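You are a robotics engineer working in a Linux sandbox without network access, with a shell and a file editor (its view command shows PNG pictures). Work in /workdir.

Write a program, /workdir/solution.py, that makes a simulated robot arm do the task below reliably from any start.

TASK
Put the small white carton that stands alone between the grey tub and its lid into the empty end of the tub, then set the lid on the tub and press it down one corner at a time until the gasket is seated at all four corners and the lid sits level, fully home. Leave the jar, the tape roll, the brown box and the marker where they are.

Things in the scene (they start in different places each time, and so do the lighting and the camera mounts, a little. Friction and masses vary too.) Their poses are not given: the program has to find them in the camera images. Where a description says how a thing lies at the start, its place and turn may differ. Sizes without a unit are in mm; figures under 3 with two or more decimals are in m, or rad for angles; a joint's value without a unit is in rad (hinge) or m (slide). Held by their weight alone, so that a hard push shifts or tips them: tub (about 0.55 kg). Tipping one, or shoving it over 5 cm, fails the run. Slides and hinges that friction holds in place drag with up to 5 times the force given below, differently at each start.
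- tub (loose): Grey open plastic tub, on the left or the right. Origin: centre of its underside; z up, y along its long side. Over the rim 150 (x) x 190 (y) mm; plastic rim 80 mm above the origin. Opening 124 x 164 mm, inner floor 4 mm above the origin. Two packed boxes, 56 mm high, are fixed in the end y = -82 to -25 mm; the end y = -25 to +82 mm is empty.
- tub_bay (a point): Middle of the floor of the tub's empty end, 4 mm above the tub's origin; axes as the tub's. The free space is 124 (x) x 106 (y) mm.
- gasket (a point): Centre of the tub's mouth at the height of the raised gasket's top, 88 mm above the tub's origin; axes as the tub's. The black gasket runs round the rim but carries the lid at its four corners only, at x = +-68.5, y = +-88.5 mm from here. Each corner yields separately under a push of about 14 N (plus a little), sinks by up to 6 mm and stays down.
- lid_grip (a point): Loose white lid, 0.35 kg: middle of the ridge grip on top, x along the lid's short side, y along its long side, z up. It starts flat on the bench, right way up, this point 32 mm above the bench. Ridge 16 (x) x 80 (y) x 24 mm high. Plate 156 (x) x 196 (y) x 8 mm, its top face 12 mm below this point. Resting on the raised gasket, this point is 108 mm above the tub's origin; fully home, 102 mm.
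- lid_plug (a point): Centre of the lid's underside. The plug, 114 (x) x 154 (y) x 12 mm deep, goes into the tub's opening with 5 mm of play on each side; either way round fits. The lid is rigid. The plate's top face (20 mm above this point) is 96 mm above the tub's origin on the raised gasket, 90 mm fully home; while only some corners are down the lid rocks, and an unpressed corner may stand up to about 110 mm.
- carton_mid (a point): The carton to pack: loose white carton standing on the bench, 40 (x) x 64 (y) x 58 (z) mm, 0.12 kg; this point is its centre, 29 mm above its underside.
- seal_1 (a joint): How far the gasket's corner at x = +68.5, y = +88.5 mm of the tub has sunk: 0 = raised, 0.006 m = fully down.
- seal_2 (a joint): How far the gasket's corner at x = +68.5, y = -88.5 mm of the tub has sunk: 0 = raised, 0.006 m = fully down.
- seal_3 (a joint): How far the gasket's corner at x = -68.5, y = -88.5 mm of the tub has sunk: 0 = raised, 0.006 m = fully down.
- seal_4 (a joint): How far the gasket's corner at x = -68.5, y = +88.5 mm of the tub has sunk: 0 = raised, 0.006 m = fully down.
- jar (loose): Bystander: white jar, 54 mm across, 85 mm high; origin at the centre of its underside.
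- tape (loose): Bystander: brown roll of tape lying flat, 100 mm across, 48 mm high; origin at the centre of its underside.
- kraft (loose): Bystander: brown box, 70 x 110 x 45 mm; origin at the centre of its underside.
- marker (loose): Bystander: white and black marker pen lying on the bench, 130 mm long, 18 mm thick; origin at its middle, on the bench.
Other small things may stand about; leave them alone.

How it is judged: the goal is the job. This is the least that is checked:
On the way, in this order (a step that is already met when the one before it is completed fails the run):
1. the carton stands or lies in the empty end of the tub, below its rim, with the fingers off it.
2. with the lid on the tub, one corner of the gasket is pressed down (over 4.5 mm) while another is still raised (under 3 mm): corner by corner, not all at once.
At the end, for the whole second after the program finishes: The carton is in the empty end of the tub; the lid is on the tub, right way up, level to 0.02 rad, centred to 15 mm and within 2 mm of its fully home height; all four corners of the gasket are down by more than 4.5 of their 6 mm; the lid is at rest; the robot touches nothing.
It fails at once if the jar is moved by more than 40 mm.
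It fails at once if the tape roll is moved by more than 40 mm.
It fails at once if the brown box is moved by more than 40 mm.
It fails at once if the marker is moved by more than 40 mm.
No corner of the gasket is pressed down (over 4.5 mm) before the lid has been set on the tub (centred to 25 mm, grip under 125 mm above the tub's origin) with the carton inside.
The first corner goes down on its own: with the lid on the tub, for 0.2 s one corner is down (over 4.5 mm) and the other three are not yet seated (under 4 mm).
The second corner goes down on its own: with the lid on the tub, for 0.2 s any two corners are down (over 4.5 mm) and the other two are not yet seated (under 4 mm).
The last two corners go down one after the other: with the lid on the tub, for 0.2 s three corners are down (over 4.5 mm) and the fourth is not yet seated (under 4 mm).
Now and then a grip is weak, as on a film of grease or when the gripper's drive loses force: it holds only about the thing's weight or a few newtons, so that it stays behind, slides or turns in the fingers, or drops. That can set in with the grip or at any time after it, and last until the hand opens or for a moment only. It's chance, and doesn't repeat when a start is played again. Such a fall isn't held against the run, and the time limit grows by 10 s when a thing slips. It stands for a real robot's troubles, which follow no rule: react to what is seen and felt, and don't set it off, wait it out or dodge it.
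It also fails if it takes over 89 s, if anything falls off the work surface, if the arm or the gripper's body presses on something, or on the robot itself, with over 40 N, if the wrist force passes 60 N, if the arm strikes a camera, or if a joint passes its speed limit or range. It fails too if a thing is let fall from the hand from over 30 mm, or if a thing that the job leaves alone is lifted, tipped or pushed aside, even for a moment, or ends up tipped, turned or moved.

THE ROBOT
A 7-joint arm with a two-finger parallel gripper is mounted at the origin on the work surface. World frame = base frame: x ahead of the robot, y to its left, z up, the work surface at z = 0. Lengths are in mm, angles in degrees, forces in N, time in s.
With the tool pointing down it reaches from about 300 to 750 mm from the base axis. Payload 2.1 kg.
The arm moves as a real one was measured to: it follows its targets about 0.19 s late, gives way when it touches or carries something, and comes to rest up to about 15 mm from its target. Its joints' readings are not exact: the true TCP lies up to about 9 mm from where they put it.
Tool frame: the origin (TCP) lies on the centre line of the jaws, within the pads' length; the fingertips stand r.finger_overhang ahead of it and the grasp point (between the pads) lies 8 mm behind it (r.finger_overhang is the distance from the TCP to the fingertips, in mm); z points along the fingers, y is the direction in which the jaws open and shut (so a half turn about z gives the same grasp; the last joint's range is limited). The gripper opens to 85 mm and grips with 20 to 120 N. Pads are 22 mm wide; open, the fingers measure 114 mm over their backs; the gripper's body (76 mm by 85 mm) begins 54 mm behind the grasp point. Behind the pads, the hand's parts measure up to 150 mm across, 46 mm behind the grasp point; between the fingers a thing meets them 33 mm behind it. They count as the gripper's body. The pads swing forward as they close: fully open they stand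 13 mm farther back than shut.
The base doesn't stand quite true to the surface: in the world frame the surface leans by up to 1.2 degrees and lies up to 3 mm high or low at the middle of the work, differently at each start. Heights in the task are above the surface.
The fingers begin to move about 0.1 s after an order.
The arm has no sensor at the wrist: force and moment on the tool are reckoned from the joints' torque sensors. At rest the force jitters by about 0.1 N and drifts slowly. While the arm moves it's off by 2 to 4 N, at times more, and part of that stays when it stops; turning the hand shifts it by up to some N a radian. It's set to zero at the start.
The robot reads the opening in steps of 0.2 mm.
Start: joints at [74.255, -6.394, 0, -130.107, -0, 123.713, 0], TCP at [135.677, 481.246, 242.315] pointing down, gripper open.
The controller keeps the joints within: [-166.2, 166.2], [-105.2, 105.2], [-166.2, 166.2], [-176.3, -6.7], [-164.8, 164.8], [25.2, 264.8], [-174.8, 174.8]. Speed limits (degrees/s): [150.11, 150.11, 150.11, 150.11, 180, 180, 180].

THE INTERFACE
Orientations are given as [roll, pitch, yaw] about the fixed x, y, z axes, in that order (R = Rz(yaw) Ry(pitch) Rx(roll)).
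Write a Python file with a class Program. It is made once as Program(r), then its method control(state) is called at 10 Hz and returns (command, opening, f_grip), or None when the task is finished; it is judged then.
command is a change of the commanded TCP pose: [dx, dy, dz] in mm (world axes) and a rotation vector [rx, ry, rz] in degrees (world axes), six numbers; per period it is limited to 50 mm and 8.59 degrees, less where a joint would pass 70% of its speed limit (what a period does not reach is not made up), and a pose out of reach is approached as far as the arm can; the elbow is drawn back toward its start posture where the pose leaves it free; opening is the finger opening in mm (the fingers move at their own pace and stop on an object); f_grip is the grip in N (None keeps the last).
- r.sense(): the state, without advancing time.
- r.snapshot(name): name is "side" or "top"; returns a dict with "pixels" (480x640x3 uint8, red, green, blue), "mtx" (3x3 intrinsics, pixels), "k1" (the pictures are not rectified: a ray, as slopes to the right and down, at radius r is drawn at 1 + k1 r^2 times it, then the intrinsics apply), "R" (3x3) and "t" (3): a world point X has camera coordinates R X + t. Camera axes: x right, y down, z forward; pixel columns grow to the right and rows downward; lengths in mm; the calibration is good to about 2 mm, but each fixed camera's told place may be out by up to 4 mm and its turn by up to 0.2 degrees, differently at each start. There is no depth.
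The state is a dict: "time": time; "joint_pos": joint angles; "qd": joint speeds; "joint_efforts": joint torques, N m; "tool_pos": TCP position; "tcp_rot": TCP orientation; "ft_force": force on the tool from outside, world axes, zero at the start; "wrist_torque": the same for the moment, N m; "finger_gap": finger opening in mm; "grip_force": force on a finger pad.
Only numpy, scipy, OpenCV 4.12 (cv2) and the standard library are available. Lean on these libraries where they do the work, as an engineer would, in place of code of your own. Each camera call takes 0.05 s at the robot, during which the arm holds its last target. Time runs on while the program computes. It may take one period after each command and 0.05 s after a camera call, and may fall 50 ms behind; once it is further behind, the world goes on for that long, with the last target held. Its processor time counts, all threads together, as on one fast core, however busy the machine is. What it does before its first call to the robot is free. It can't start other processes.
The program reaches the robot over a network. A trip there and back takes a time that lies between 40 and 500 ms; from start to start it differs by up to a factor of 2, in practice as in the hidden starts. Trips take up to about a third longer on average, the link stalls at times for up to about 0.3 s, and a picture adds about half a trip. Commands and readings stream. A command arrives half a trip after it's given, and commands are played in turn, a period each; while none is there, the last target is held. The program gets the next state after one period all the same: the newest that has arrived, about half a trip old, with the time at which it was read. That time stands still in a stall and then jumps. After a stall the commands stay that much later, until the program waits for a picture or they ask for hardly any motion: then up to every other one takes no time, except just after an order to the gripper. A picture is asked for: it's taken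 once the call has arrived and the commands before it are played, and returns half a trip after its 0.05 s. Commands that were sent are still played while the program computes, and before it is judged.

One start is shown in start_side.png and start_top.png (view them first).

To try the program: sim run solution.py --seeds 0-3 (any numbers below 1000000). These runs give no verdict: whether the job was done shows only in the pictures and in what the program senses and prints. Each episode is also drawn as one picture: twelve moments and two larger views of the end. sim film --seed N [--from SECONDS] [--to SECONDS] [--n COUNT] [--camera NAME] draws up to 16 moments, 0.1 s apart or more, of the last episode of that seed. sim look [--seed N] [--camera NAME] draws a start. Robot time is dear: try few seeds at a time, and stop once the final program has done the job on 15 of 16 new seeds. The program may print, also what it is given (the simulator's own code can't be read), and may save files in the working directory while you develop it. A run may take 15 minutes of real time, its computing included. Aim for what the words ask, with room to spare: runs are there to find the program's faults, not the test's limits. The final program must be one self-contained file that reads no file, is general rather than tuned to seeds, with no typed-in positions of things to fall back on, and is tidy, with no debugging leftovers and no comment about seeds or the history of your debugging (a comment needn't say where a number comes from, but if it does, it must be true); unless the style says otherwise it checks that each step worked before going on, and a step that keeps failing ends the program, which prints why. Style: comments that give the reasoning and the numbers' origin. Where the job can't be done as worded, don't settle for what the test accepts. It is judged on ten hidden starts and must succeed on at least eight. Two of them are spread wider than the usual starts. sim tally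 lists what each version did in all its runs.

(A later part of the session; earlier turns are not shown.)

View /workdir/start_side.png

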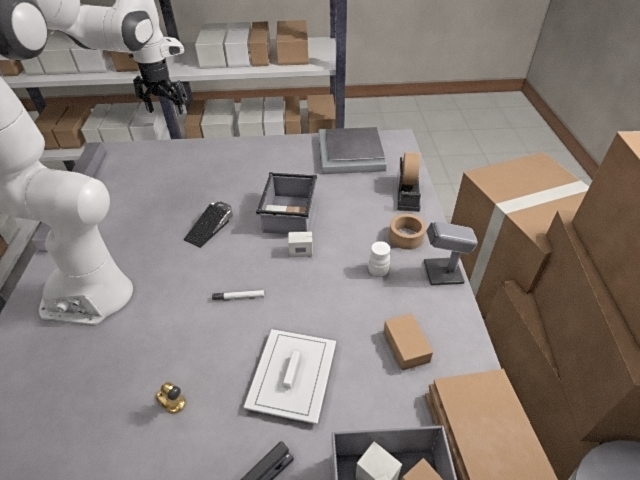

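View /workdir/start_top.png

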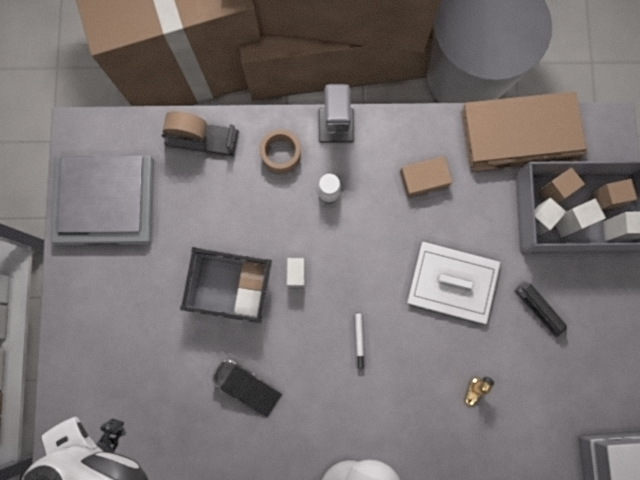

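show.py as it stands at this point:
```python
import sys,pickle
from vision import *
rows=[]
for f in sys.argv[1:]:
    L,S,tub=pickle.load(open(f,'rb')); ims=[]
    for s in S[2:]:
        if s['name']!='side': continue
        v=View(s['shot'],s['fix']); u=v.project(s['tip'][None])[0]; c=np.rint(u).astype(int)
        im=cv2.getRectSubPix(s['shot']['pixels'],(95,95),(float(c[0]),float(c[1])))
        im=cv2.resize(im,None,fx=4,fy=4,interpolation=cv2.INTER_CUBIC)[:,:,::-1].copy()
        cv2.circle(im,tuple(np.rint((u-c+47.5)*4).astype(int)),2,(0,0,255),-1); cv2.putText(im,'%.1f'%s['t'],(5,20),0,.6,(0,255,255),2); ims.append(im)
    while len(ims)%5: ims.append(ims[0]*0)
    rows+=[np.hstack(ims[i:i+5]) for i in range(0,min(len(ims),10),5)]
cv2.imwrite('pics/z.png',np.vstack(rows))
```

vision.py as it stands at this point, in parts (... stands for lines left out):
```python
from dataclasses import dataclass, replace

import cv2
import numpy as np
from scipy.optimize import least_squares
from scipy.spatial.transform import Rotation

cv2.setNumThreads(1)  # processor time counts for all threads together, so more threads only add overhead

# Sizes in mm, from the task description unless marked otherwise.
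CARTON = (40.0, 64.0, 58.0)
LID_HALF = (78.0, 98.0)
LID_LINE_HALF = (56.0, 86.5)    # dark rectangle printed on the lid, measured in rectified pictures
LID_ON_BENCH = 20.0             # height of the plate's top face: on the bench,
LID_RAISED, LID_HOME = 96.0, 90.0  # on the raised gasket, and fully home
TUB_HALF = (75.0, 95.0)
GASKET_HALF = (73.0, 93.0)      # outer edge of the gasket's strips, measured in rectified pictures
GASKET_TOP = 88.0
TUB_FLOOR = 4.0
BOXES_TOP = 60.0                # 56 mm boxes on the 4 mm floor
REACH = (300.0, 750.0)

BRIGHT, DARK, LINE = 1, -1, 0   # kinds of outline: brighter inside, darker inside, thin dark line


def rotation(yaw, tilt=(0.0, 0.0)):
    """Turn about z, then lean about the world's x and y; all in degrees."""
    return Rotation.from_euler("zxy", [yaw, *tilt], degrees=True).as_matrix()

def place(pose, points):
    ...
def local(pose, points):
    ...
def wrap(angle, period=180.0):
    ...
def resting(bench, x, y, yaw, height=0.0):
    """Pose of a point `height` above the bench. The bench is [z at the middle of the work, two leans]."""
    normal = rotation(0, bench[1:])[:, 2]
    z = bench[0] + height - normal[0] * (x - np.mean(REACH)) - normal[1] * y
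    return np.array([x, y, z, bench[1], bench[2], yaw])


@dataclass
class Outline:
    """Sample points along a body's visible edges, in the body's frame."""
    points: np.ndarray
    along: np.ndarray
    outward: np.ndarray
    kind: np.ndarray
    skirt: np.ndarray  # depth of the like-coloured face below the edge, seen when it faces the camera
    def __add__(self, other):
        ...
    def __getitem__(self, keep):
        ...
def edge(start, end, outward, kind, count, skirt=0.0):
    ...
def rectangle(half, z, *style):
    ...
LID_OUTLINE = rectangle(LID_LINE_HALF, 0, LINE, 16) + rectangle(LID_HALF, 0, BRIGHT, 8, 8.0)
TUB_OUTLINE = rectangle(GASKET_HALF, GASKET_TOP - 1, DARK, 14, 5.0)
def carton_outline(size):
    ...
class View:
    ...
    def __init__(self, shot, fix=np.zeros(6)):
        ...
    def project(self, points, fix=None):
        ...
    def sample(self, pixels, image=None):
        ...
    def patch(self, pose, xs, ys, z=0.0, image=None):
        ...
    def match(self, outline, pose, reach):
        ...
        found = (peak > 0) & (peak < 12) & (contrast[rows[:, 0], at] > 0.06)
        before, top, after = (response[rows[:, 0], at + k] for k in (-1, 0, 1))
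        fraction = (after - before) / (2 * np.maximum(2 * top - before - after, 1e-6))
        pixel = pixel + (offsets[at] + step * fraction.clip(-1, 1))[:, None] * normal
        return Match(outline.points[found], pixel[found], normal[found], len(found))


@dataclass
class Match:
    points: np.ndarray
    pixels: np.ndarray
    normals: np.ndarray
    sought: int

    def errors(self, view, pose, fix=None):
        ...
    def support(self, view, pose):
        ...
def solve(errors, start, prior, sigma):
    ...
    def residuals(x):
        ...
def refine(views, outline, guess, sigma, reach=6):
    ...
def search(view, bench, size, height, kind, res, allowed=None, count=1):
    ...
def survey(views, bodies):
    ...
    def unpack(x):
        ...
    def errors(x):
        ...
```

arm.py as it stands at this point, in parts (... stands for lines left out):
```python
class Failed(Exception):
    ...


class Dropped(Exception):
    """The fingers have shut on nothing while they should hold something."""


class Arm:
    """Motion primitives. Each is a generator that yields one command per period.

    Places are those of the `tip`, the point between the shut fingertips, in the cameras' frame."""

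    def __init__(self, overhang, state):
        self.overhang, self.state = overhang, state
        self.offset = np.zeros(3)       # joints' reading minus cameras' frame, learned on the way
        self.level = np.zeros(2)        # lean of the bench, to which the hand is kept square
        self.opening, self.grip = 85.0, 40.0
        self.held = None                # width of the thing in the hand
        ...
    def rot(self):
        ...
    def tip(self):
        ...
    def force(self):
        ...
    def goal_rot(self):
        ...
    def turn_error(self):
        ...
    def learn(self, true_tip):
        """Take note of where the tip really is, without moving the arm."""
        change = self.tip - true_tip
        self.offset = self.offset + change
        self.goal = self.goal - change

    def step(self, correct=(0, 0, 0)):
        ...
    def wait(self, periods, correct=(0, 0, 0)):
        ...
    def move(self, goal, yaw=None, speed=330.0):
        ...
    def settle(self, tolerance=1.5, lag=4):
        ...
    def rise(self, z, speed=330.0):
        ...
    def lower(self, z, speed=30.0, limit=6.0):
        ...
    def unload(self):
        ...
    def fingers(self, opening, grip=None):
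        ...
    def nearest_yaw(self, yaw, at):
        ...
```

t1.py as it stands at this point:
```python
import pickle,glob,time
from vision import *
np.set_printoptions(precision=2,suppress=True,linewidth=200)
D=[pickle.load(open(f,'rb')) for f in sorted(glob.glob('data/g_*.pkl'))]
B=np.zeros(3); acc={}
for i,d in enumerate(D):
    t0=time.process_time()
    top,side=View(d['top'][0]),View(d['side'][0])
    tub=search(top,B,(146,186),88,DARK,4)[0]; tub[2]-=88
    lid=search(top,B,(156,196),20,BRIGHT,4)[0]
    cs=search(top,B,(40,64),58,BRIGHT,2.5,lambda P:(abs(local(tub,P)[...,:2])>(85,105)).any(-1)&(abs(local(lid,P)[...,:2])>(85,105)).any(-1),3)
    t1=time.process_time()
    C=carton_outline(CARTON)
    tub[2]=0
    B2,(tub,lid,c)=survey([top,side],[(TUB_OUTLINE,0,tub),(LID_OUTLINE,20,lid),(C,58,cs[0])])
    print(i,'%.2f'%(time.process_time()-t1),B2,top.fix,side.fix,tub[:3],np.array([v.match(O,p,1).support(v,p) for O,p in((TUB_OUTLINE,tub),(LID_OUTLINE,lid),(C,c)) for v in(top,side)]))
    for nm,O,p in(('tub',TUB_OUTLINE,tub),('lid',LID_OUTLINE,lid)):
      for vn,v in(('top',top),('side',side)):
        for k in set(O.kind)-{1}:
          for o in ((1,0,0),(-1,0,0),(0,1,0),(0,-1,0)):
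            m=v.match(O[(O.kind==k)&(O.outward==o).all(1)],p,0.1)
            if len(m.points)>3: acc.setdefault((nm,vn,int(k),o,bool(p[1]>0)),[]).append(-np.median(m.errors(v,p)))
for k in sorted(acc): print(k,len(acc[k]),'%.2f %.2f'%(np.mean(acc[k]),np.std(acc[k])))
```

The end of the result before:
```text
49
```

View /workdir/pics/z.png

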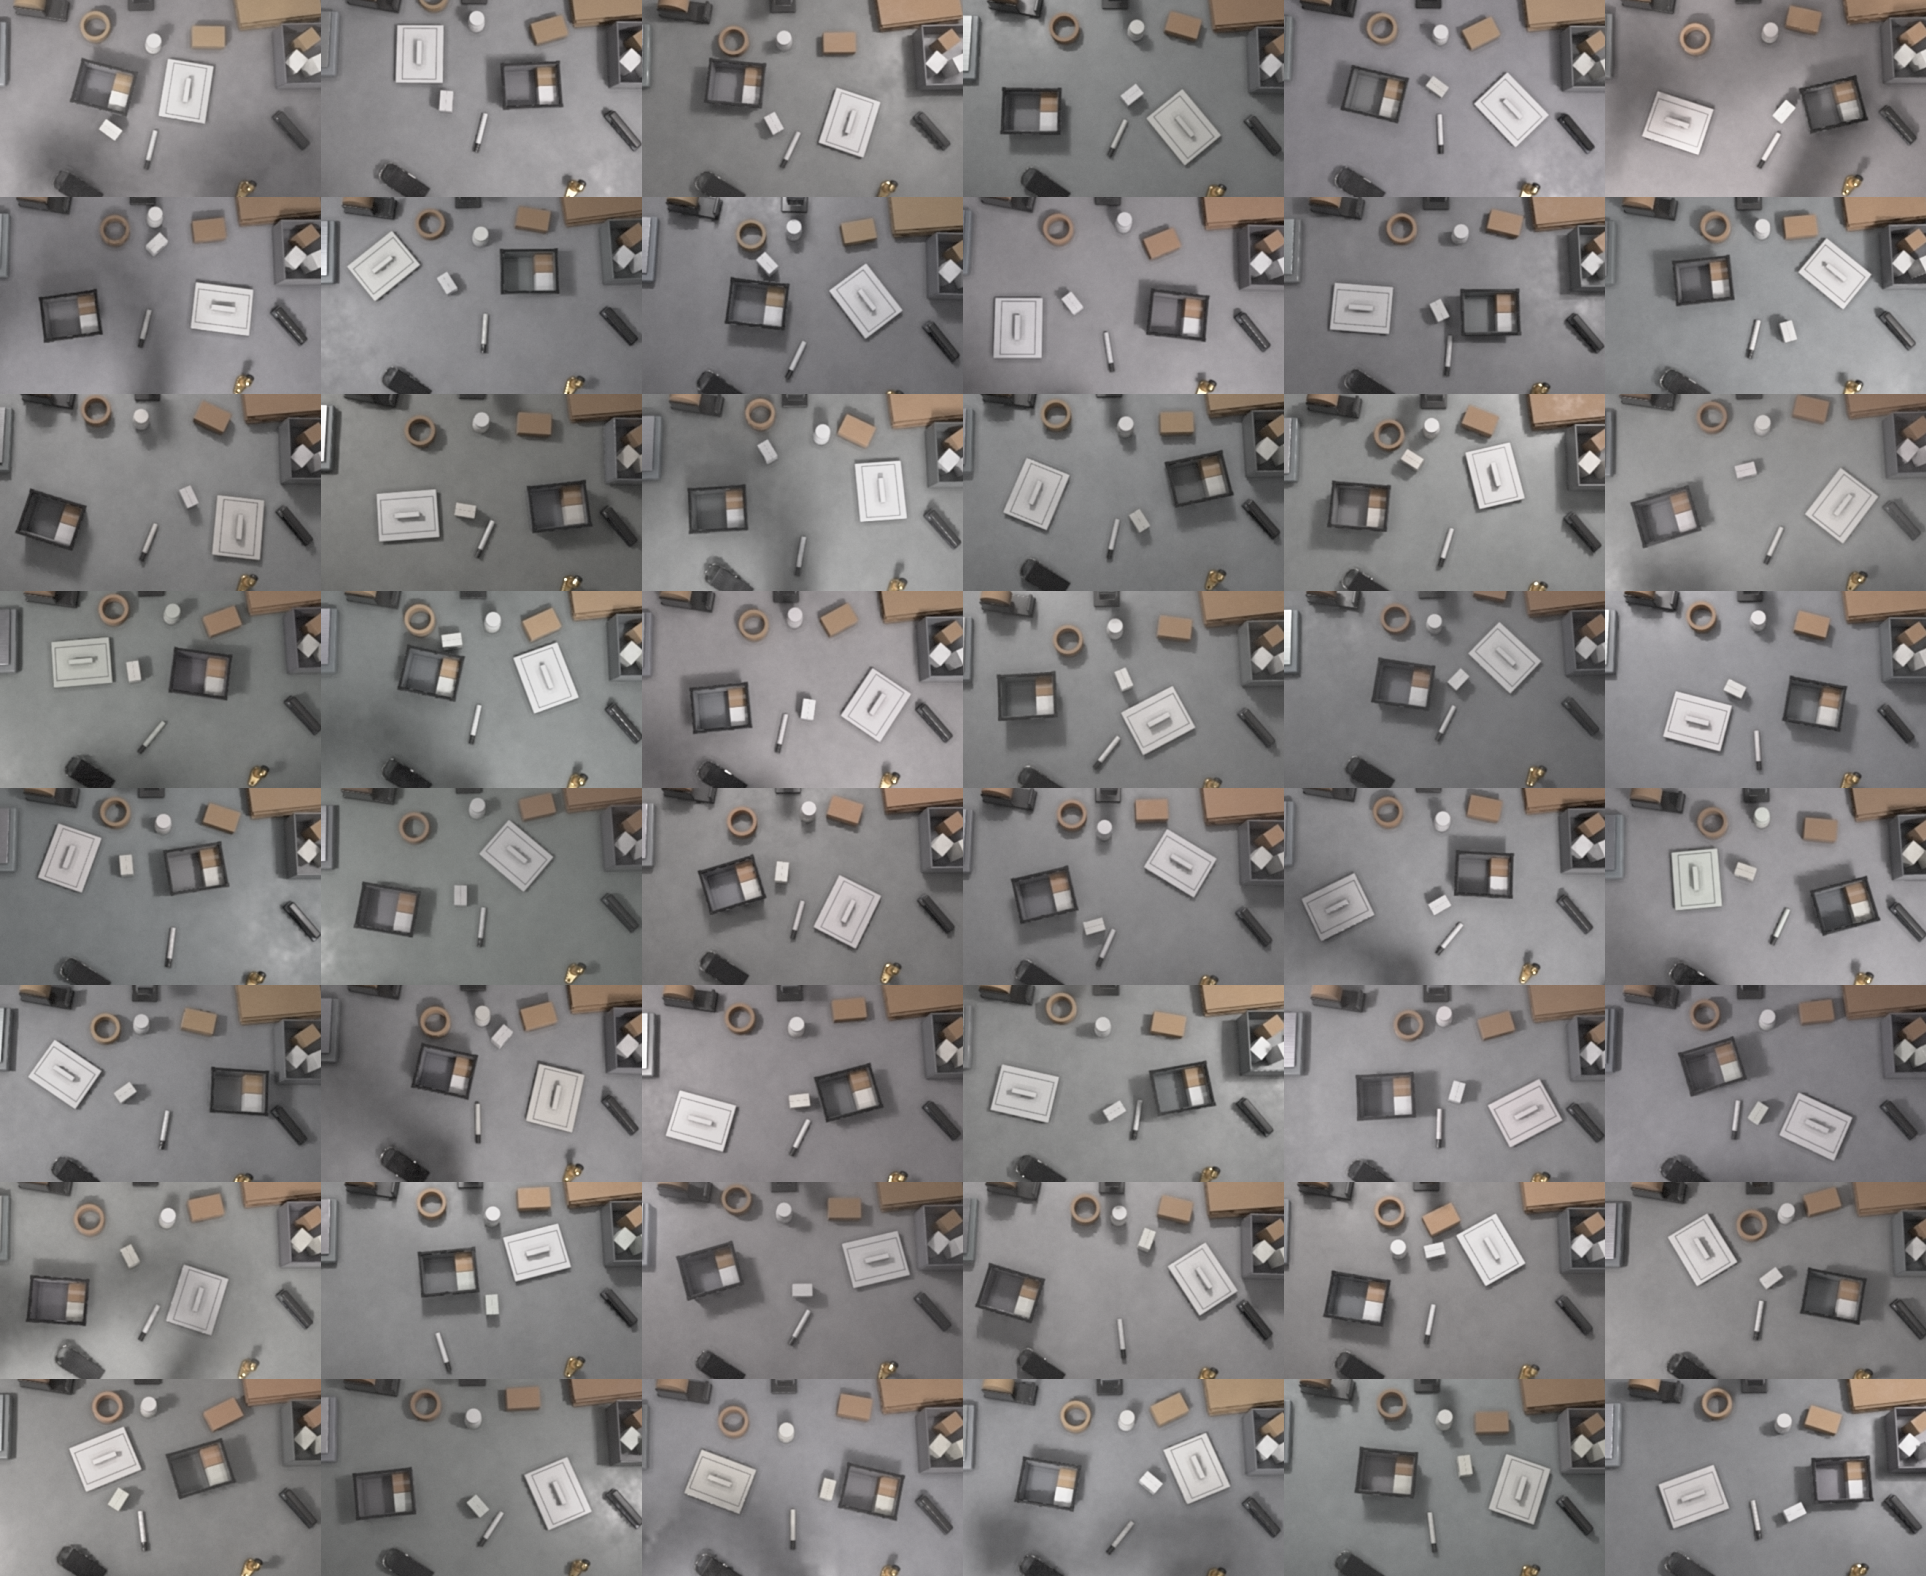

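```bash
cd /workdir; cat >> vision.py <<'E'


def find_tip(view, guess):
    """Place of the shut black fingertips, whose height is known, or None. Their silhouette is that of a block."""
    eye = local(guess, view.centre)
    corners = np.array([(1, 1, 0), (-1, 1, 0), (-1, -1, 0), (1, -1, 0)]) * (*TIP_HALF, 0)
    across = np.cross(eye, (0, 0, 1))
    across /= np.linalg.norm(across)
    outline = rectangle(TIP_HALF, 0, DARK, 4)
    outline = outline[outline.outward @ eye > 0.3 * np.hypot(*eye[:2])]
    for sign in (1, -1):
        foot = corners[(sign * corners @ across).argmax()]
        outline += edge(foot, foot + (0, 0, 24), sign * across, DARK, 4)
    pose, (support,) = refine([view], outline, guess, (8, 8, 0.01, 0.01, 0.01, 0.01), 5)
    return pose[:3] if support > 0.7 else None
E
sed -i 's/^REACH = /TIP_HALF = (11.0, 11.0)\nREACH = /' vision.py
cat > t3.py <<'E'
import sys,pickle
from vision import *
import vision
np.set_printoptions(precision=1,suppress=True,linewidth=200)
ims=[]
for f in sys.argv[1:]:
    L,S,tub=pickle.load(open(f,'rb'))
    for s in S[2:]:
        if s['name']!='side' or s['gap']>3: continue
        v=View(s['shot'],s['fix']); g=np.r_[s['tip'],0,0,s['rot'][2]]
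        p=find_tip(v,g); print(f,'%.1f'%s['t'],None if p is None else p-g[:3])
        c=np.rint(v.project(g[None,:3])[0]); Z=10
        im=cv2.resize(cv2.getRectSubPix(s['shot']['pixels'],(31,31),tuple(map(float,c))),None,fx=Z,fy=Z,interpolation=cv2.INTER_CUBIC)[:,:,::-1].copy()
        if p is not None:
          g[:3]=p
          for z in(0,24):
            u=v.project(place(g,np.array([(1,1,0),(-1,1,0),(-1,-1,0),(1,-1,0)])*(*TIP_HALF,0)+(0,0,z)))
            cv2.polylines(im,[np.rint((u-c+15.5)*Z).astype(np.int32)],True,(0,0,255))
        ims.append(im)
while len(ims)%6: ims.append(ims[0]*0)
cv2.imwrite('pics/z.png',np.vstack([np.hstack(ims[i:i+6]) for i in range(0,len(ims),6)]))
E
python3 t3.py data/r_8196417563.pk data/r_8188989732.pk data/r_8191545786.pk
```

View /workdir/pics/z.png

```text
data/r_8196417563.pk 6.9 [-1.7 10.7  0. ]
data/r_8196417563.pk 50.1 [-5.   6.6  0. ]
data/r_8196417563.pk 59.4 [-4.8  4.3  0. ]
data/r_8196417563.pk 67.8 [-5.   8.7  0. ]
data/r_8196417563.pk 76.8 [-6.7  7.6  0. ]
data/r_8196417563.pk 79.4 [-4.6  5.8  0. ]
data/r_8188989732.pk 5.5 None
data/r_8188989732.pk 42.6 [-0.   8.8  0. ]
data/r_8188989732.pk 51.7 [2.  9.8 0. ]
data/r_8188989732.pk 60.6 None
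data/r_8188989732.pk 70.2 None
data/r_8188989732.pk 72.3 [-4.1 13.3  0. ]
data/r_8191545786.pk 7.0 [ 4.3 13.9  0. ]
data/r_8191545786.pk 44.9 [ 0.7 17.   0. ]
data/r_8191545786.pk 53.9 None
data/r_8191545786.pk 62.2 None
data/r_8191545786.pk 70.6 [-0.2  7.5  0. ]
data/r_8191545786.pk 73.0 [-1.1 13.1  0. ]
```

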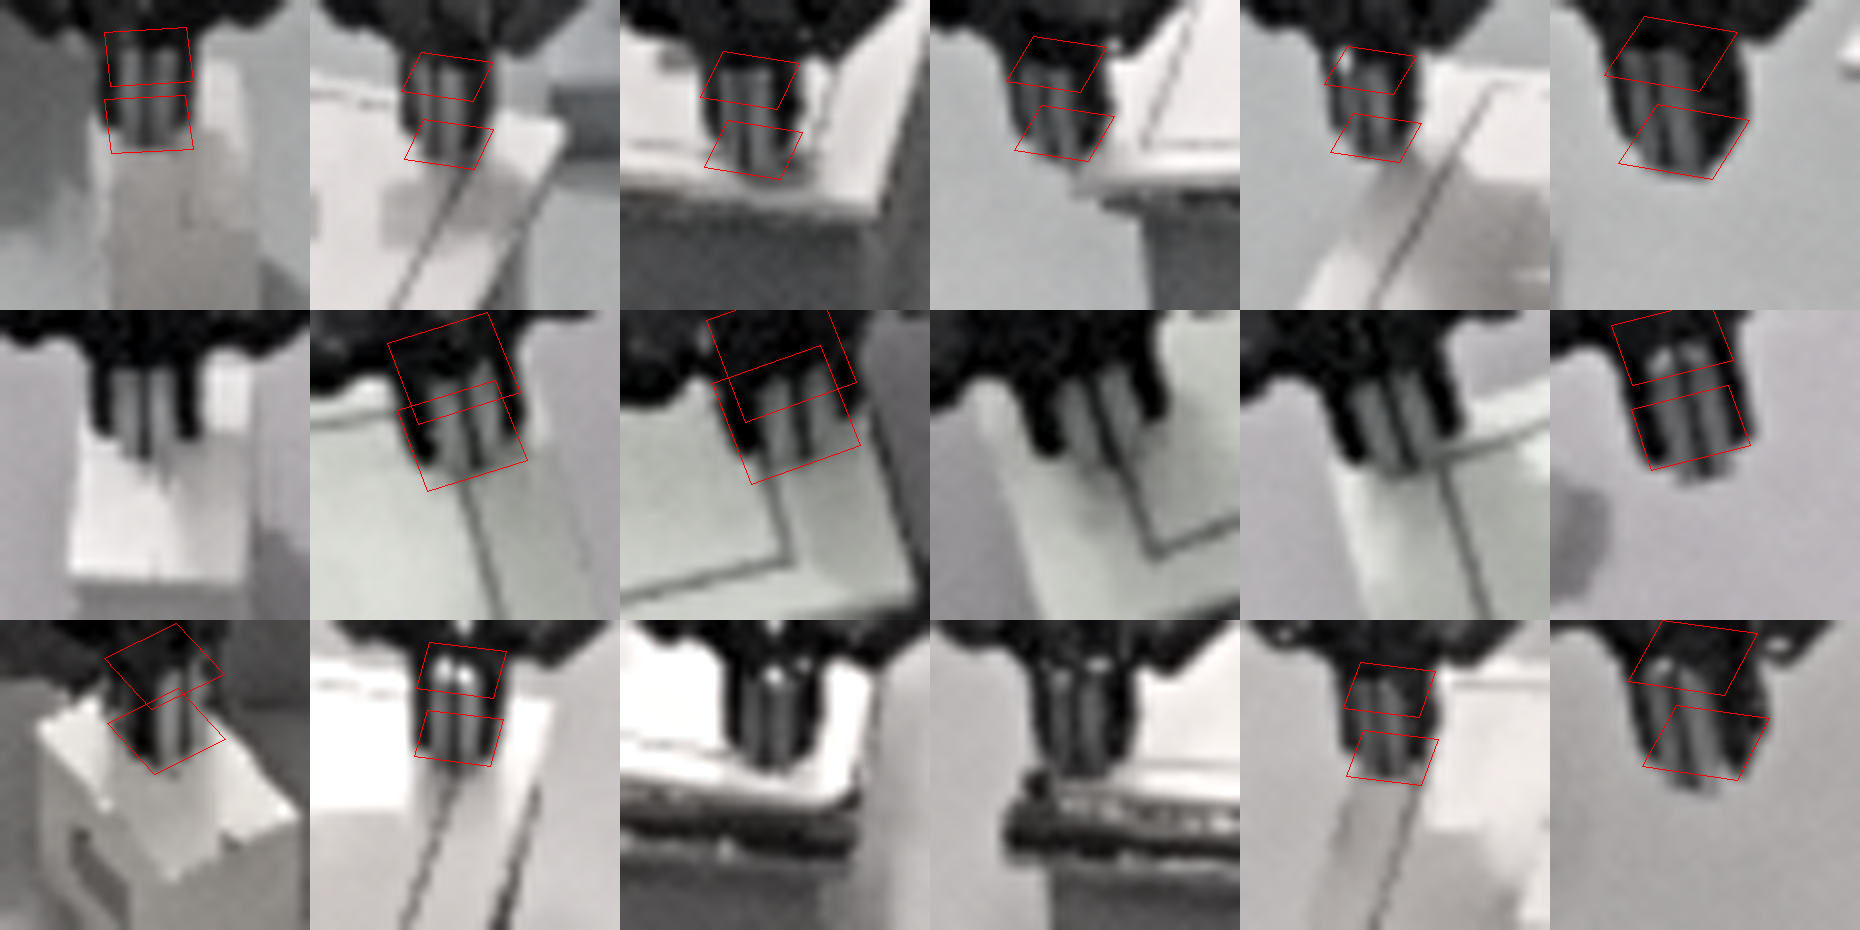

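```bash
cd /workdir; python3 - <<'E'
s=open('vision.py').read()
s=s[:s.index("\n\ndef find_tip")].replace("TIP_HALF = (11.0, 11.0)\n","")
s=s.replace("BOXES_TOP = 60.0                # 56 mm boxes on the 4 mm floor","BOXES_TOP = 56.0\nBAY_Y, BAY_HALF = 28.5, (62.0, 53.5)\nRIDGE_WIDTH = 16.0")
s+='''

def covers(pose, half, points, margin=0.0):
    """Which of the points lie over a body's rectangular footprint."""
    return (abs(local(pose, points)[..., :2]) < np.add(half, margin)).all(-1)


def raised(pose, height):
    return np.concatenate([place(pose, (0, 0, height)), pose[3:]])


def find_tub(top):
    """Rough pose of the tub from its black gasket, with +y toward the empty end."""
    tub = raised(search(top, np.zeros(3), np.multiply(GASKET_HALF, 2), GASKET_TOP, DARK, 4)[0], -GASKET_TOP)
    xs, ys = np.arange(-50, 51, 5), np.arange(35, 71, 5)
    if top.patch(tub, xs, ys, BOXES_TOP).mean() > top.patch(tub, xs, -ys, BOXES_TOP).mean():
        tub[5] += 180  # the packed boxes are much brighter than the grey floor
    return tub


def find_carton(views, bench, tub, lid, fallen):
    """Top face and size of the carton, or None. It starts upright on the bench; once it has fallen it may lie
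    on any face, also on the packed boxes. Both cameras have to agree, which rules out the jar."""
    a, b, c = CARTON
    candidates = []
    for size in ((a, b, c), (c, b, a), (a, c, b)) if fallen else (CARTON,):
        levels = [(0, lambda p: ~covers(tub, TUB_HALF, p, 10) & ~covers(lid, LID_HALF, p, 10), 3)]
        if fallen:
            levels.append((BOXES_TOP, lambda p: covers(tub, TUB_HALF, p), 2))
        for level, allowed, count in levels:
            for guess in search(views[0], bench, size[:2], level + size[2], BRIGHT, 2.5, allowed, count):
                sigma = (15, 15, 4, 3, 3, 5) if fallen else (15, 15, 8, 1, 1, 5)
                pose, support = refine(views, carton_outline(size), guess, sigma, 3 if fallen else 8)
                candidates.append((np.average(support, weights=(2, 1)), pose, size))
    support, pose, size = max(candidates, key=lambda candidate: candidate[0])
    return (pose, size) if support > 0.6 else None


def carton_in_bay(top, bench, tub):
    """Whether a carton-sized face, about as bright as the white packed box, lies within the tub's empty end."""
    bay = np.concatenate([place(tub, (0, BAY_Y, 0)), tub[3:]])
    white = np.percentile(top.patch(tub, np.arange(-55, 56, 5), np.arange(-70, -34, 5), BOXES_TOP), 85)
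    a, b, c = CARTON
    for size in (a, b, c), (c, b, a):
        guess, = search(top, bench, size[:2], TUB_FLOOR + size[2], BRIGHT, 2.5, lambda p: covers(bay, BAY_HALF, p, -15))
        pose, (support,) = refine([top], carton_outline(size), guess, (5, 5, 0.1, 0.1, 0.1, 5), 2)
        face = top.patch(pose, np.arange(-15, 16, 5), np.arange(-25, 26, 5))
        if support > 0.5 and np.percentile(face, 70) > 0.7 * white:
            return True
    return False


def find_lid(views, bench):
    """Pose of a lid that may be anywhere, or None: on the bench, on the tub, or leaning from one to the other."""
    candidates = []
    for height, leans in ((LID_ON_BENCH, [(0, 0)]), (LID_RAISED, [(0, 0)]),
                          (65, [(25, 0), (-25, 0)]), (65, [(0, 30), (0, -30)])):
        size = 2 * np.array(LID_HALF) * np.cos(np.radians(leans[0][::-1]))  # foreshortened by the lean
        flat, = search(views[0], bench, size, height, BRIGHT, 4)
        for lean in leans:
            pose = np.concatenate([flat[:3], rotation(flat[5])[:2, :2] @ lean, flat[5:]])
            for reach in 10, 4:
                pose, support = refine(views, LID_OUTLINE, pose, (20, 20, 20, 8, 8, 5), reach)
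            candidates.append((np.mean(support), pose))
        support, pose = max(candidates, key=lambda candidate: candidate[0])
        if support > 0.85:
            break
    return pose if support > 0.55 else None


def plan_grasp(top, carton, size, tub, lid):
    """Hand pose over the carton's top face, and the width gripped, that keep the fingers clearest of the tub
    and of brown or white neighbours. The lid and the marker lie below the fingertips and do not count."""
    res = 2
    axis = np.arange(-100, 101, res)
    x, y = np.meshgrid(axis, axis, indexing="ij")
    points = place(carton, np.stack([x, y, np.zeros_like(x)], -1))
    grey, rgb = top.patch(carton, axis, axis), top.patch(carton, axis, axis, -10, top.rgb)
    own = covers(carton, (size[0] / 2, size[1] / 2), points, 4)
    white = grey > 0.6 * np.median(grey) + 0.4 * np.median(grey[own])
    white &= ~own & ~covers(lid, LID_HALF, points, 12)
    # An opening 26 mm wide removes the 18 mm marker and the glimpse of the carton's own sides.
    white = cv2.morphologyEx(white.astype(np.uint8), cv2.MORPH_OPEN, cv2.getStructuringElement(cv2.MORPH_ELLIPSE, (13, 13)))
    brown = rgb[..., 0] > 1.3 * rgb[..., 2] + 5
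    # The tub and the jar reach up to where the fingers widen into their knuckles, so they count 5 mm larger.
    blocked = brown | covers(tub, TUB_HALF, points, 5) | binary_dilation(white, iterations=3)
    blocked[0, 0] = True  # the distance transform needs one obstacle; this corner is far from any finger
    room = res * (distance_transform_edt(~blocked) - distance_transform_edt(blocked))

    options = []
    for jaw, (across, along) in enumerate(((x, y), (y, x))):
        width = size[jaw]
        for shift in 0, -8, 8:
            fingers = (abs(across) > width / 2 + 4) & (abs(across) < opening_for(width) / 2 + FINGER_THICKNESS)
            fingers &= abs(along - shift) < 12
            # Room beyond the hand's own error of about 8 mm is no gain; narrow and central grasps are safer.
            score = min(room[fingers].min(), 8) - (width - min(size[:2])) / 6 - abs(shift) / 4
            centre = place(carton, (0, shift, 0) if jaw == 0 else (shift, 0, 0))
            options.append((score, np.concatenate([centre, tub[3:5], [carton[5] + 90 * (1 - jaw)]]), width))
    return max(options, key=lambda option: option[0])[1:]
'''
s=s.replace("from scipy.optimize","from scipy.ndimage import binary_dilation, distance_transform_edt\nfrom scipy.optimize")
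s=s.replace('''REACH = (300.0, 750.0)
''','''REACH = (300.0, 750.0)
FINGER_THICKNESS = 14.5         # 114 mm over the backs at an opening of 85 mm
''')
s=s.replace('''@dataclass
class Outline''','''def opening_for(width):
    """Opening that leaves 12 mm on each side for the errors of arm and cameras."""
    return min(width + 24, 85)


def setback(opening):
    """How far the fingertips stand back from their shut place: a circular swing that makes 13 mm at 85 mm."""
    return 13 * (opening / 85) ** 2.6


@dataclass
class Outline''').replace("def setback(","def tip_recess(").replace("a circular swing that makes 13 mm at 85 mm","13 mm when fully open, little below half")
open('vision.py','w').write(s)
E
cat > arm.py <<'E'


class Setback(Exception):
    """A step did not work; the text says why."""


class Arm:
    """Motion primitives. Each is a generator that yields one command per period.

    Poses are those of the `tip`, the point between the shut fingertips, in the cameras' frame. The jaws move
    along the pose's y axis."""

    def __init__(self, overhang, state):
        self.overhang, self.state = overhang, state
        self.offset = np.zeros(3)   # the joints' reading minus the cameras' frame, learned on the way
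        self.trim = np.zeros(6)     # added to the goal to make up for the joints' friction
        self.opening, self.grip = 85.0, 60.0
        self.held = None            # width of the thing in the hand
        self.sent = np.array(state["tool_pos"], float), self.rot
        self.goal = np.array([*self.tip, 0, 0, state["tcp_rot"][2]])

    @property
    def rot(self):
        return Rotation.from_euler("xyz", self.state["tcp_rot"], degrees=True)

    @property
    def tip(self):
        return self.state["tool_pos"] + self.rot.apply((0, 0, self.overhang)) - self.offset

    @property
    def pose(self):
        """The tip's measured place and yaw, with the lean that is asked for."""
        return np.array([*self.tip, *self.goal[3:5], self.goal[5] + wrap(self.state["tcp_rot"][2] - self.goal[5])])

    @property
    def force(self):
        return np.array(self.state["ft_force"])

    def learn(self, true_tip):
        """Take note of where the tip really is, without moving the arm."""
        change = self.tip - true_tip
        self.offset = self.offset + change
        self.goal = self.goal - np.append(change, np.zeros(3))

    def step(self):
        target = self.goal + self.trim
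        rot = Rotation.from_matrix(rotation(target[5], target[3:5]) @ np.diag([1, -1, -1]))
        pos = target[:3] + self.offset - rot.apply((0, 0, self.overhang))
        command = np.concatenate([pos - self.sent[0], (rot * self.sent[1].inv()).as_rotvec(degrees=True)])
        self.sent = pos, rot
        yield command, self.opening, self.grip
        if self.held and self.state["finger_gap"] < self.held / 2:
            self.held = None
            raise Setback("it slipped out of the fingers")

    def rest(self, speed=15.0):
        """Wait until the arm has caught up. It starts about 0.3 s after a command, later after a stall."""
        for period in range(15):
            tip, time = self.tip, self.state["time"]
            yield from self.step()
            slow = np.linalg.norm(self.tip - tip) < speed * (self.state["time"] - time)
            if period >= 2 and slow and np.linalg.norm(self.tip - self.goal[:3]) < 20:
                return

    def move(self, goal):
        """Straight line, eased in and out. The peak rates (1.5 times the means below) keep the joints under
        the 70% of their speed limits at which the controller would cut commands short."""
        start, way = self.goal, goal - self.goal
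        swing = np.degrees(np.arctan2(goal[1], goal[0]) - np.arctan2(start[1], start[0]))
        length = np.linalg.norm(way[:3])
        seconds = max(length / 330, np.sqrt(length / 350), np.linalg.norm(way[3:]) / 52, abs(way[5] - swing) / 70)
        for u in np.linspace(0, 1, int(seconds * 10) + 2)[1:]:
            self.goal = start + (3 * u ** 2 - 2 * u ** 3) * way
            yield from self.step()

    def rise(self, z):
        yield from self.move(np.array([*self.goal[:2], z, *self.goal[3:]]))

    def travel(self, goal, z):
        """Up to height z, over to the goal, and down to it."""
        z = max(z, goal[2])
        if self.goal[2] < z - 1:
            yield from self.rise(z)
        yield from self.move(np.array([*goal[:2], z, *goal[3:]]))
        if z > goal[2] + 1:
            yield from self.move(goal)

    def facing(self, pose):
        """The pose, or its half turn, whichever is nearer and leaves the last joint 25 degrees of its range."""
        azimuth = np.degrees(np.arctan2(pose[1], pose[0]))
        yaws = [yaw for yaw in wrap(pose[5]) + np.array([-180, 0, 180]) if abs(yaw - azimuth) < 150]
        return np.append(pose[:5], min(yaws, key=lambda yaw: abs(yaw - self.goal[5])))

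    def lower(self, target, beyond, gate=None):
        """Go down along the fingers to the target and up to `beyond` mm farther. Returns whether it touched.

        Friction holds the arm some mm off its line, so the sideways and yaw errors are integrated on the way;
        a gain of 0.25 a period suits the 0.35 s of lag. The lean is left alone, as correcting it reverses the
        wrist joint and doubles the sideways error. `gate` mm above the target it waits to be within 1.5 mm."""
        zero, patience = self.force[2], 25
        height = local(target, self.goal[:3])[2]
        still = 0
        while still < 5:
            if self.force[2] - zero > 6:  # the force is off by 2 to 4 N in motion
                return True
            off = local(target, self.tip)
            error = target - self.pose
            error[:3] = place(target, (0, 0, off[2])) - self.tip
            self.trim += (0.25 * error).clip(-1.5, 1.5)
            drop = 7.0 if height > 16 else 2.5
            if gate is not None and off[2] > gate and height < gate + 4 and np.hypot(*off[:2]) > 1.5 and patience:
                drop, patience = 0.3, patience - 1
            height = max(height - drop, -beyond)
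            still += height == -beyond
            self.goal = raised(target, height)
            yield from self.step()
        return False

    def touch(self, target, gate=None):
        """Go down onto a surface expected at the target, and take back most of the travel commanded past it.
        40 mm covers the error in height plus the 15 mm that the soft arm needs to build up the force."""
        touched = yield from self.lower(target, 40, gate)
        self.goal = raised(target, local(target, self.tip)[2] - 3)
        return touched

    def open(self, opening):
        self.opening, self.held = opening, None
        for _ in range(15):
            yield from self.step()
            if abs(self.state["finger_gap"] - opening) < 5:
                return

    def grasp(self, width):
        """Shut the fingers on a thing of this width; the pads give way by 1 to 2 mm."""
        self.opening = 0.0
        for _ in range(15):
            gap, time = self.state["finger_gap"], self.state["time"]
            yield from self.step()
            stopped = abs(self.state["finger_gap"] - gap) < 1 and self.state["time"] > time
            if stopped and gap < width + 5:
                break
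        if abs(self.state["finger_gap"] - width) > 8:
            raise Setback(f"the fingers shut to {self.state['finger_gap']:.0f} mm instead of {width:.0f} mm")
        self.held = width

    def push(self, zero, force):
        """One period of pushing down. The arm gives about 1 mm per N, and aslant: a plain push would drag the
        tub outward with a third of its force, so the goal gives way to any sideways force."""
        felt = self.force - zero
        way = np.append(0.3 * felt[:2], -np.clip(0.25 * (force - felt[2]), -2, 3))
        way[:2] += 0.2 * way[2] * self.goal[:2] / np.hypot(*self.goal[:2])
        self.goal = self.goal + np.append(way, np.zeros(3))
        yield from self.step()
E
cat > task.py <<'E'


class Program:
    TRIES = 4
    CLEAR = GASKET_TOP + 35     # height at which things pass over the gasket; a loaded arm sags by up to 15 mm
    # Pressing this far inside the gasket's corner (68.5, 88.5) puts 3/4 of the force on it and 1/8 on each
    # neighbour, and stays inside the corner despite the hand's error, so that neither lid nor tub tips.
    PRESS_AT = (50.0, 67.0)
    CORNERS = ((1, 1), (1, -1), (-1, -1), (-1, 1))

    def __init__(self, r):
        self.r = r
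        self.arm = self.park = None
        self.fix = {"top": np.zeros(6), "side": np.zeros(6)}
        self.bench = self.tub = self.lid = None
        self.grasp = None       # hand pose on the carton's top face, the width to grip, the carton's height
        self.origin = None      # hand pose at which the thing in the hand was gripped
        self.seated = set()     # corners that were felt to go down
        self.job = self.run()

    def control(self, state):
        if self.arm is None:
            self.arm = Arm(self.r.finger_overhang, state)
            self.park = self.arm.goal  # at its start the arm hides nothing from either camera
        self.arm.state = state
        return next(self.job, None)

    def say(self, text):
        print(f"{self.arm.state['time']:5.1f} s: {text}")

    def look(self, name):
        view = View(self.r.snapshot(name), self.fix[name])
        self.arm.state = self.r.sense()
        return view

    def run(self):
        try:
            yield from self.attempt("finding the things", self.survey_scene)
            yield from self.attempt("packing the carton", self.pack_carton)
            yield from self.attempt("closing the tub", self.close_tub)
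            self.say("done")
        except Setback as why:
            self.say(f"giving up: {why}")

    def attempt(self, name, step):
        """Run a step; after a setback get out of the cameras' way and have it start from fresh pictures."""
        for count in range(self.TRIES):
            try:
                return (yield from step(again=count > 0))
            except Setback as why:
                self.say(f"{name}: {why}")
            yield from self.withdraw()
        raise Setback(f"{name} failed {self.TRIES} times")

    def withdraw(self):
        arm = self.arm
        if arm.held:
            try:  # never let go in the air: take it back to where it was picked up
                yield from arm.travel(raised(self.origin, 40), self.CLEAR + 50)
                yield from arm.rest()
                yield from arm.touch(self.origin)
                yield from arm.open(opening_for(arm.held))
            except Setback as why:
                self.say(f"putting it back: {why}")
        elif arm.state["grip_force"] > 5 and arm.state["finger_gap"] > 5:
            yield from arm.open(opening_for(arm.state["finger_gap"]))
        if np.linalg.norm(arm.goal[:3] - self.park[:3]) > 30:
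            yield from arm.rise(max(arm.goal[2], self.CLEAR + 30))
            yield from arm.move(arm.facing(np.append(self.park[:5], arm.goal[5])))
        yield from arm.rest(speed=100)

    def survey_scene(self, again):
        views = top, side = self.look("top"), self.look("side")
        tub = find_tub(top)
        lid, = search(top, np.zeros(3), np.multiply(LID_HALF, 2), LID_ON_BENCH, BRIGHT, 4)
        found = find_carton(views, np.zeros(3), tub, lid, fallen=False)
        if found is None:
            raise Setback("no carton in sight")
        bodies = [(TUB_OUTLINE, 0, tub), (LID_OUTLINE, LID_ON_BENCH, lid), (carton_outline(CARTON), CARTON[2], found[0])]
        self.bench, (self.tub, self.lid, carton) = survey(views, bodies)
        for name, outline, pose in ("tub", TUB_OUTLINE, self.tub), ("lid", LID_OUTLINE, self.lid):
            if top.match(outline, pose, 1).support(top, pose) < 0.6:
                raise Setback(f"no {name} in sight")
        self.fix = {"top": top.fix, "side": side.fix}
        self.grasp = *plan_grasp(top, carton, CARTON, self.tub, self.lid), CARTON[2]
        yield from self.arm.step()

    def track_tub(self, top):
        """The tub slides easily, so measure it anew whenever its gasket is in plain view."""
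        pose, (support,) = refine([top], TUB_OUTLINE, self.tub, (15, 15, 0.01, 0.01, 0.01, 4), 8)
        if support > 0.75:
            self.tub = pose

    def pack_carton(self, again):
        arm = self.arm
        if again:
            views = self.look("top"), self.look("side")
            self.track_tub(views[0])
            if carton_in_bay(views[0], self.bench, self.tub):
                return
            found = find_carton(views, self.bench, self.tub, self.lid, fallen=True)
            if found is None:
                raise Setback("no carton in sight")
            self.grasp = *plan_grasp(views[0], *found, self.tub, self.lid), found[1][2]
        below = yield from self.pick_carton()
        yield from self.place_carton(below)
        # Over the lid the arm is on the far side of the bench and leaves the tub in view of the top camera.
        yield from self.reach_for_lid()
        top = self.look("top")
        self.track_tub(top)
        if not carton_in_bay(top, self.bench, self.tub):
            raise Setback("the carton is not to be seen in the tub's empty end")
        self.say("the carton is in the tub")

    def pick_carton(self):
        """Returns how far the carton hangs below the tip."""
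        arm = self.arm
        face, width, height = self.grasp
        face = arm.facing(face)
        # The grip has to be shallow, for the knuckles to stay above the gasket, so the top's height is felt first.
        arm.opening = 0.0
        yield from arm.travel(raised(face, 45), self.CLEAR)
        yield from arm.rest(speed=100)
        if not (yield from arm.touch(face)) or abs(local(face, arm.tip)[2]) > 15:
            raise Setback("the carton's top is not where it was seen")
        arm.learn(place(face, local(face, arm.tip) * (1, 1, 0)))
        yield from arm.move(raised(face, 14))
        yield from arm.rest(speed=100)
        yield from arm.open(opening_for(width))
        overlap = 19 if width < 50 else 16  # wider apart, the knuckles come nearer to the gasket
        self.origin = raised(face, -overlap - tip_recess(width))
        if (yield from arm.lower(self.origin, 0)):
            raise Setback("a finger met something beside the carton")
        below = height + local(face, arm.tip)[2]
        yield from arm.grasp(width)
        return below

    def place_carton(self, below):
        arm = self.arm
        # The jaws open along the tub's x, where the free space is widest.
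        spot = arm.facing(np.array([*place(self.tub, (0, BAY_Y, TUB_FLOOR + below)), *self.tub[3:5], self.tub[5] + 90]))
        yield from arm.travel(raised(spot, self.CLEAR - TUB_FLOOR), 0)
        yield from arm.rest(speed=100)
        touched = yield from arm.touch(spot)
        # A carton that slid or turned in the fingers lands up to 25 mm early; on the boxes it would be 52 mm.
        if not touched or local(spot, arm.tip)[2] > 28:
            raise Setback("the carton did not reach the tub's floor")
        yield from arm.open(arm.held + 12)

    def reach_for_lid(self):
        self.origin = self.arm.facing(self.lid + (0, 0, 0, 0, 0, 90))
        yield from self.arm.rise(max(self.arm.goal[2], self.CLEAR + 10))
        self.arm.opening = 46.0
        yield from self.arm.travel(raised(self.origin, 60), self.CLEAR + 10)
        yield from self.arm.rest(speed=100)

    def lid_error(self, lid, height):
        """The lid's pose relative to its place on the tub: x, y, z in the tub's axes, the two leans, the yaw."""
        return np.array([*local(raised(self.tub, height), lid[:3]), *(lid - self.tub)[3:5], wrap(lid[5] - self.tub[5])])

    def plug_is_in(self, lid):
        """Within the 5 mm of play and no higher than the raised gasket; on the rim it would stand 4 mm higher."""
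        error = self.lid_error(lid, LID_RAISED)
        return abs(error[:2]).max() < 5 and error[2] < 3 and abs(error[5]) < 3.5

    def close_tub(self, again):
        if again:
            views = self.look("top"), self.look("side")
            self.track_tub(views[0])
            lid = find_lid(views, self.bench)
            if lid is None:
                raise Setback("no lid in sight")
            self.lid = lid
        if not self.plug_is_in(self.lid):
            if np.linalg.norm(self.arm.goal[:2] - self.lid[:2]) > 60:
                yield from self.reach_for_lid()
            yield from self.pick_lid()
            yield from self.place_lid()
        for corner in self.CORNERS:
            if corner not in self.seated:
                yield from self.press(corner)
        yield from self.check_home()

    def pick_lid(self):
        """The fingers go down onto the plate before they shut: the deepest grip, at a known height on the lid."""
        arm = self.arm
        plate = raised(self.origin, -tip_recess(arm.opening))
        if not (yield from arm.touch(plate)) or local(plate, arm.tip)[2] > 14:
            raise Setback("the fingers did not reach the lid's plate")
        yield from arm.grasp(RIDGE_WIDTH)

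    def lid_in_hand(self):
        """The held lid's pose, from the side camera, as the arm hides it from the top one.

        One camera tells the height to about 2 mm only, from the outline's size. So the height of the tip is
        used as well, unless the two disagree because the lid has slid down in the fingers."""
        side, hand = self.look("side"), self.arm.pose
        expected = hand - (0, 0, 0, 0, 0, 90)
        fits = []
        for pitch in 0, 10, -10, 20, -20:  # a weak grip lets it swing about the line between the pads
            guess = raised(expected, -abs(pitch) / 2) + np.array([0, 0, 0, *rotation(expected[5])[:2, 0] * pitch, 0])
            for reach in 9, 3:
                guess, (support,) = refine([side], LID_OUTLINE, guess, (20, 20, 15, 5, 5, 4), reach)
            fits.append((support, guess))
            if support > 0.7:
                break
        support, lid = max(fits, key=lambda fit: fit[0])
        if support < 0.5:
            raise Setback("the lid is not to be seen in the hand")
        if abs(lid[2] - expected[2]) < 5:
            lid, _ = refine([side], LID_OUTLINE, np.array([*lid[:2], expected[2], *lid[3:]]), (20, 20, 1, 3, 3, 4), 3)
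        return lid

    def place_lid(self):
        arm = self.arm
        seat = raised(self.tub, LID_RAISED)
        hover = self.CLEAR + LID_ON_BENCH - LID_RAISED
        yield from arm.rise(max(arm.goal[2] + 40, seat[2] + hover))
        yield from arm.move(raised(arm.facing(seat + (0, 0, 0, 0, 0, 90)), hover))
        for _ in range(3):
            yield from arm.rest()
            lid = self.lid_in_hand()
            # The ridge is centred between the jaws, which shows the arm's error in that direction.
            jaws = rotation(lid[5], lid[3:5])[:, 0]
            arm.learn(arm.tip + jaws * (jaws @ (lid[:3] - arm.tip)))
            change = seat - lid
            change[5] = wrap(change[5])
            if np.hypot(*change[3:5]) < 3:  # a lean this small is the wrist's friction, and gives way on contact
                change[3:5] = 0
            target = arm.pose + change
            yield from arm.move(raised(target, local(target, arm.goal[:3])[2]))
            yield from arm.rest(speed=100)
            # The plug enters the gasket 12 mm above the seat.
            touched = yield from arm.touch(target, gate=15)
            yield from arm.rest()
            self.lid = self.lid_in_hand()
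            self.say(f"lid set down, off by {self.lid_error(self.lid, LID_RAISED).round(1)}")
            if touched and self.plug_is_in(self.lid):
                yield from arm.open(40)
                return
            yield from arm.rise(seat[2] + hover)
        raise Setback("the lid's plug does not go into the tub")

    def press(self, corner):
        """Push one corner with the shut fingers until it has sunk and stands firm."""
        arm = self.arm
        spot = np.array([*place(self.lid_frame(), (*np.multiply(corner, self.PRESS_AT), 0)), *self.tub[3:5], self.tub[5] + 90])
        spot = arm.facing(spot)
        if arm.state["finger_gap"] > 5:
            yield from arm.rise(max(arm.goal[2], spot[2] + 42))  # the fingers have to clear the 24 mm ridge first
        yield from arm.travel(raised(spot, 32), spot[2] + 42 * (arm.state["finger_gap"] > 5))
        yield from arm.open(0.0)
        yield from arm.rest(speed=100)
        zero = arm.force
        if not (yield from arm.lower(spot, 40)):
            raise Setback("the lid's corner is not where it was seen")
        first = local(spot, arm.tip)[2]
        if not self.seated and abs(first) < 10:  # with all corners raised the plate's height is known
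            arm.learn(place(spot, local(spot, arm.tip) * (1, 1, 0)))
            first = 0.0
        # A corner yields at about 14 N, that is 19 N here, and the tip then sinks by 4.5 mm or more. 28 N leaves
        # a margin; a stiffer corner gets up to 48 N, which keeps the wrist under its 60 N.
        force, heights = 28.0, []
        for _ in range(70):
            yield from arm.push(zero, force + 4)
            heights.append(local(spot, arm.tip)[2])
            if (arm.force - zero)[2] > force - 2 and len(heights) > 3 and heights[-4] - heights[-1] < 0.6:
                if heights[-1] < max(first, 0) - 3.5 and heights[-1] < -2:
                    self.seated.add(corner)
                    break
                if force >= 44:
                    break
                force += 4
        self.say(f"corner {corner}: from {first:.1f} to {heights[-1]:.1f} mm under {(arm.force - zero)[2]:.0f} N")
        yield from arm.move(raised(spot, 32))
        for _ in range(2):
            yield from arm.step()
        if corner not in self.seated:
            raise Setback(f"corner {corner} did not go down")

    def lid_frame(self):
        return raised(self.tub, LID_RAISED)

    def check_home(self):
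        """Both cameras give the lid's height to about 1 mm; one raised corner would lift its middle by 3 mm."""
        yield from self.withdraw()
        views = self.look("top"), self.look("side")
        lid, support = refine(views, LID_OUTLINE, raised(self.tub, LID_HOME), (15, 15, 10, 3, 3, 4), 8)
        error = self.lid_error(lid, LID_HOME)
        self.say(f"lid off its home by {error.round(1)}")
        if min(support) < 0.5 or error[2] > 2 or np.hypot(*error[3:5]) > np.degrees(0.02):
            self.seated.clear()
            raise Setback("the lid is not fully home")
E
cat > t4.py <<'E'
import pickle,glob,time
from vision import *
np.set_printoptions(precision=1,suppress=True,linewidth=200)
D=[pickle.load(open(f,'rb')) for f in sorted(glob.glob('data/g_*.pkl'))]
B=np.zeros(3)
for i,d in enumerate(D):
    t0=time.process_time()
    V=top,side=View(d['top'][0]),View(d['side'][0])
    tub=find_tub(top); lid,=search(top,B,(156,196),20,BRIGHT,4)
    c,_=find_carton(V,B,tub,lid,False)
    B2,(tub,lid,c)=survey(V,[(TUB_OUTLINE,0,tub),(LID_OUTLINE,20,lid),(carton_outline(CARTON),58,c)])
    g,w=plan_grasp(top,c,CARTON,tub,lid); t1=time.process_time()
    c2,sz=find_carton(V,B2,tub,lid,True); t2=time.process_time()
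    l2=find_lid(V,B2); t3=time.process_time()
    print(i,'%.1f %.1f %.1f'%(t1-t0,t2-t1,t3-t2),tub[5].round(),w,local(c,g[:3]),c2-c,sz,l2-lid,carton_in_bay(top,B2,tub))
for f in glob.glob('data/r_*'):
    L,S,tub=pickle.load(open(f,'rb'))
    s=[s for s in S[2:] if s['name']=='top'][0]
    print(carton_in_bay(View(s['shot'],s['fix']),np.r_[0,tub[3:5]],tub))
E
python3 t4.py
```

```text
0 0.9 1.7 0.2 15.0 40.0 [0. 0. 0.] [ 0.   0.2 -0.4  0.3 -1.1  0.1] (40.0, 64.0, 58.0) [ 0.  -0.   0.1 -0.2  0.1  0. ] False
1 0.8 1.7 0.2 -17.0 40.0 [0. 0. 0.] [-0.1 -0.3  0.8  0.4 -0.6 -0.1] (40.0, 64.0, 58.0) [ 0.   0.  -0.1  0.1  0.1  0. ] False
2 0.8 1.8 0.2 3.0 40.0 [0. 0. 0.] [ 0.1  0.2 -0.5  0.1  0.3  0.1] (40.0, 64.0, 58.0) [-0.   0.   0.1 -0.3 -0.3 -0.1] False
3 0.8 1.7 0.2 -8.0 40.0 [0. 0. 0.] [ 0.   0.2 -0.4  0.3 -0.5 -0.2] (40.0, 64.0, 58.0) [-0.  -0.   0.1 -0.2 -0.3 -0. ] False
4 0.8 1.8 0.2 -14.0 40.0 [0. 0. 0.] [-0.  -0.1  0.4  1.6 -0.6  0.1] (40.0, 64.0, 58.0) [ 0.   0.  -0.1  0.   0.   0. ] False
5 0.8 1.4 0.2 -14.0 40.0 [0. 0. 0.] [-0.  -0.1  0.1  1.4 -0.   0. ] (40.0, 64.0, 58.0) [ 0.  -0.   0.2 -0.1  0.3  0. ] False
6 0.8 1.7 0.2 -10.0 40.0 [0. 0. 0.] [-0.  -0.1  0.4  0.   0.2  0.1] (40.0, 64.0, 58.0) [-0.  -0.   0.2 -0.3  0.2 -0. ] False
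7 0.9 1.6 0.2 -4.0 40.0 [0. 0. 0.] [ 0.   0.1 -0.4  0.3 -0.5 -0. ] (40.0, 64.0, 58.0) [ 0.  -0.   0.  -0.   0.1  0. ] False
8 0.9 2.1 0.2 10.0 40.0 [0. 0. 0.] [-0.  -0.   0.1  1.1 -0.8 -0.2] (40.0, 64.0, 58.0) [-0. -0.  0. -0. -0. -0.] False
9 0.7 1.5 0.2 10.0 40.0 [0. 0. 0.] [-0.1  0.1 -0.  -0.3  0.6 -0. ] (40.0, 64.0, 58.0) [-0.   0.   0.1 -0.3 -0.1  0. ] False
10 0.9 1.8 0.2 -12.0 40.0 [0. 0. 0.] [-0.1  0.2 -0.4 -0.5 -1.3 -0.4] (40.0, 64.0, 58.0) [ 0.  -0.   0.1 -0.1  0.2  0. ] False
11 0.8 1.7 0.2 -11.0 40.0 [0. 0. 0.] [-0.1 -0.2  0.7  0.1 -0.1 -0. ] (40.0, 64.0, 58.0) [ 0.  -0.   0.2 -0.5  0.1  0. ] False
12 0.9 1.8 0.2 -16.0 40.0 [0. 0. 0.] [-0.1  0.2 -0.6  0.4 -1.3 -0.3] (40.0, 64.0, 58.0) [-0.  -0.   0.1 -0.1 -0.2 -0. ] False
13 0.8 1.8 0.2 -8.0 40.0 [0. 0. 0.] [ 0.1  0.4 -0.9 -0.2  0.5  0. ] (40.0, 64.0, 58.0) [-0.  -0.1  0.2 -0.2  0.   0. ] False
14 0.8 1.7 0.2 13.0 40.0 [0. 0. 0.] [-0.  -0.   0.1  0.2 -0.3 -0.1] (40.0, 64.0, 58.0) [-0.  -0.1  0.4 -0.5  0.4 -0. ] False
15 0.9 1.6 0.2 -16.0 40.0 [0. 0. 0.] [ 0.  -0.1  0.2  0.5  0.3  0.1] (40.0, 64.0, 58.0) [ 0.   0.  -0.1  0.   0.   0. ] False
16 0.8 1.7 0.1 -5.0 40.0 [0. 0. 0.] [-0.   0.3 -0.5  0.  -0.5 -0. ] (40.0, 64.0, 58.0) [ 0.   0.  -0.1  0.1  0.1  0. ] False
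17 0.6 1.3 0.2 -5.0 40.0 [0. 0. 0.] [-0.  -0.   0.   0.5 -0.5  0. ] (40.0, 64.0, 58.0) [ 0.  -0.   0.2 -0.4  0.   0. ] False
18 0.8 1.6 0.2 -14.0 40.0 [0. 0. 0.] [-0.   0.1 -0.2 -0.2 -1.6 -0.5] (40.0, 64.0, 58.0) [-0.  -0.1  0.3 -0.4  0.2  0. ] False
19 0.7 1.4 0.2 -15.0 40.0 [0. 0. 0.] [-0.1 -0.1  0.3  0.3 -0.3  0. ] (40.0, 64.0, 58.0) [-0.1 -0.   0.2 -0.5 -0.  -0.1] False
True
True
True
```

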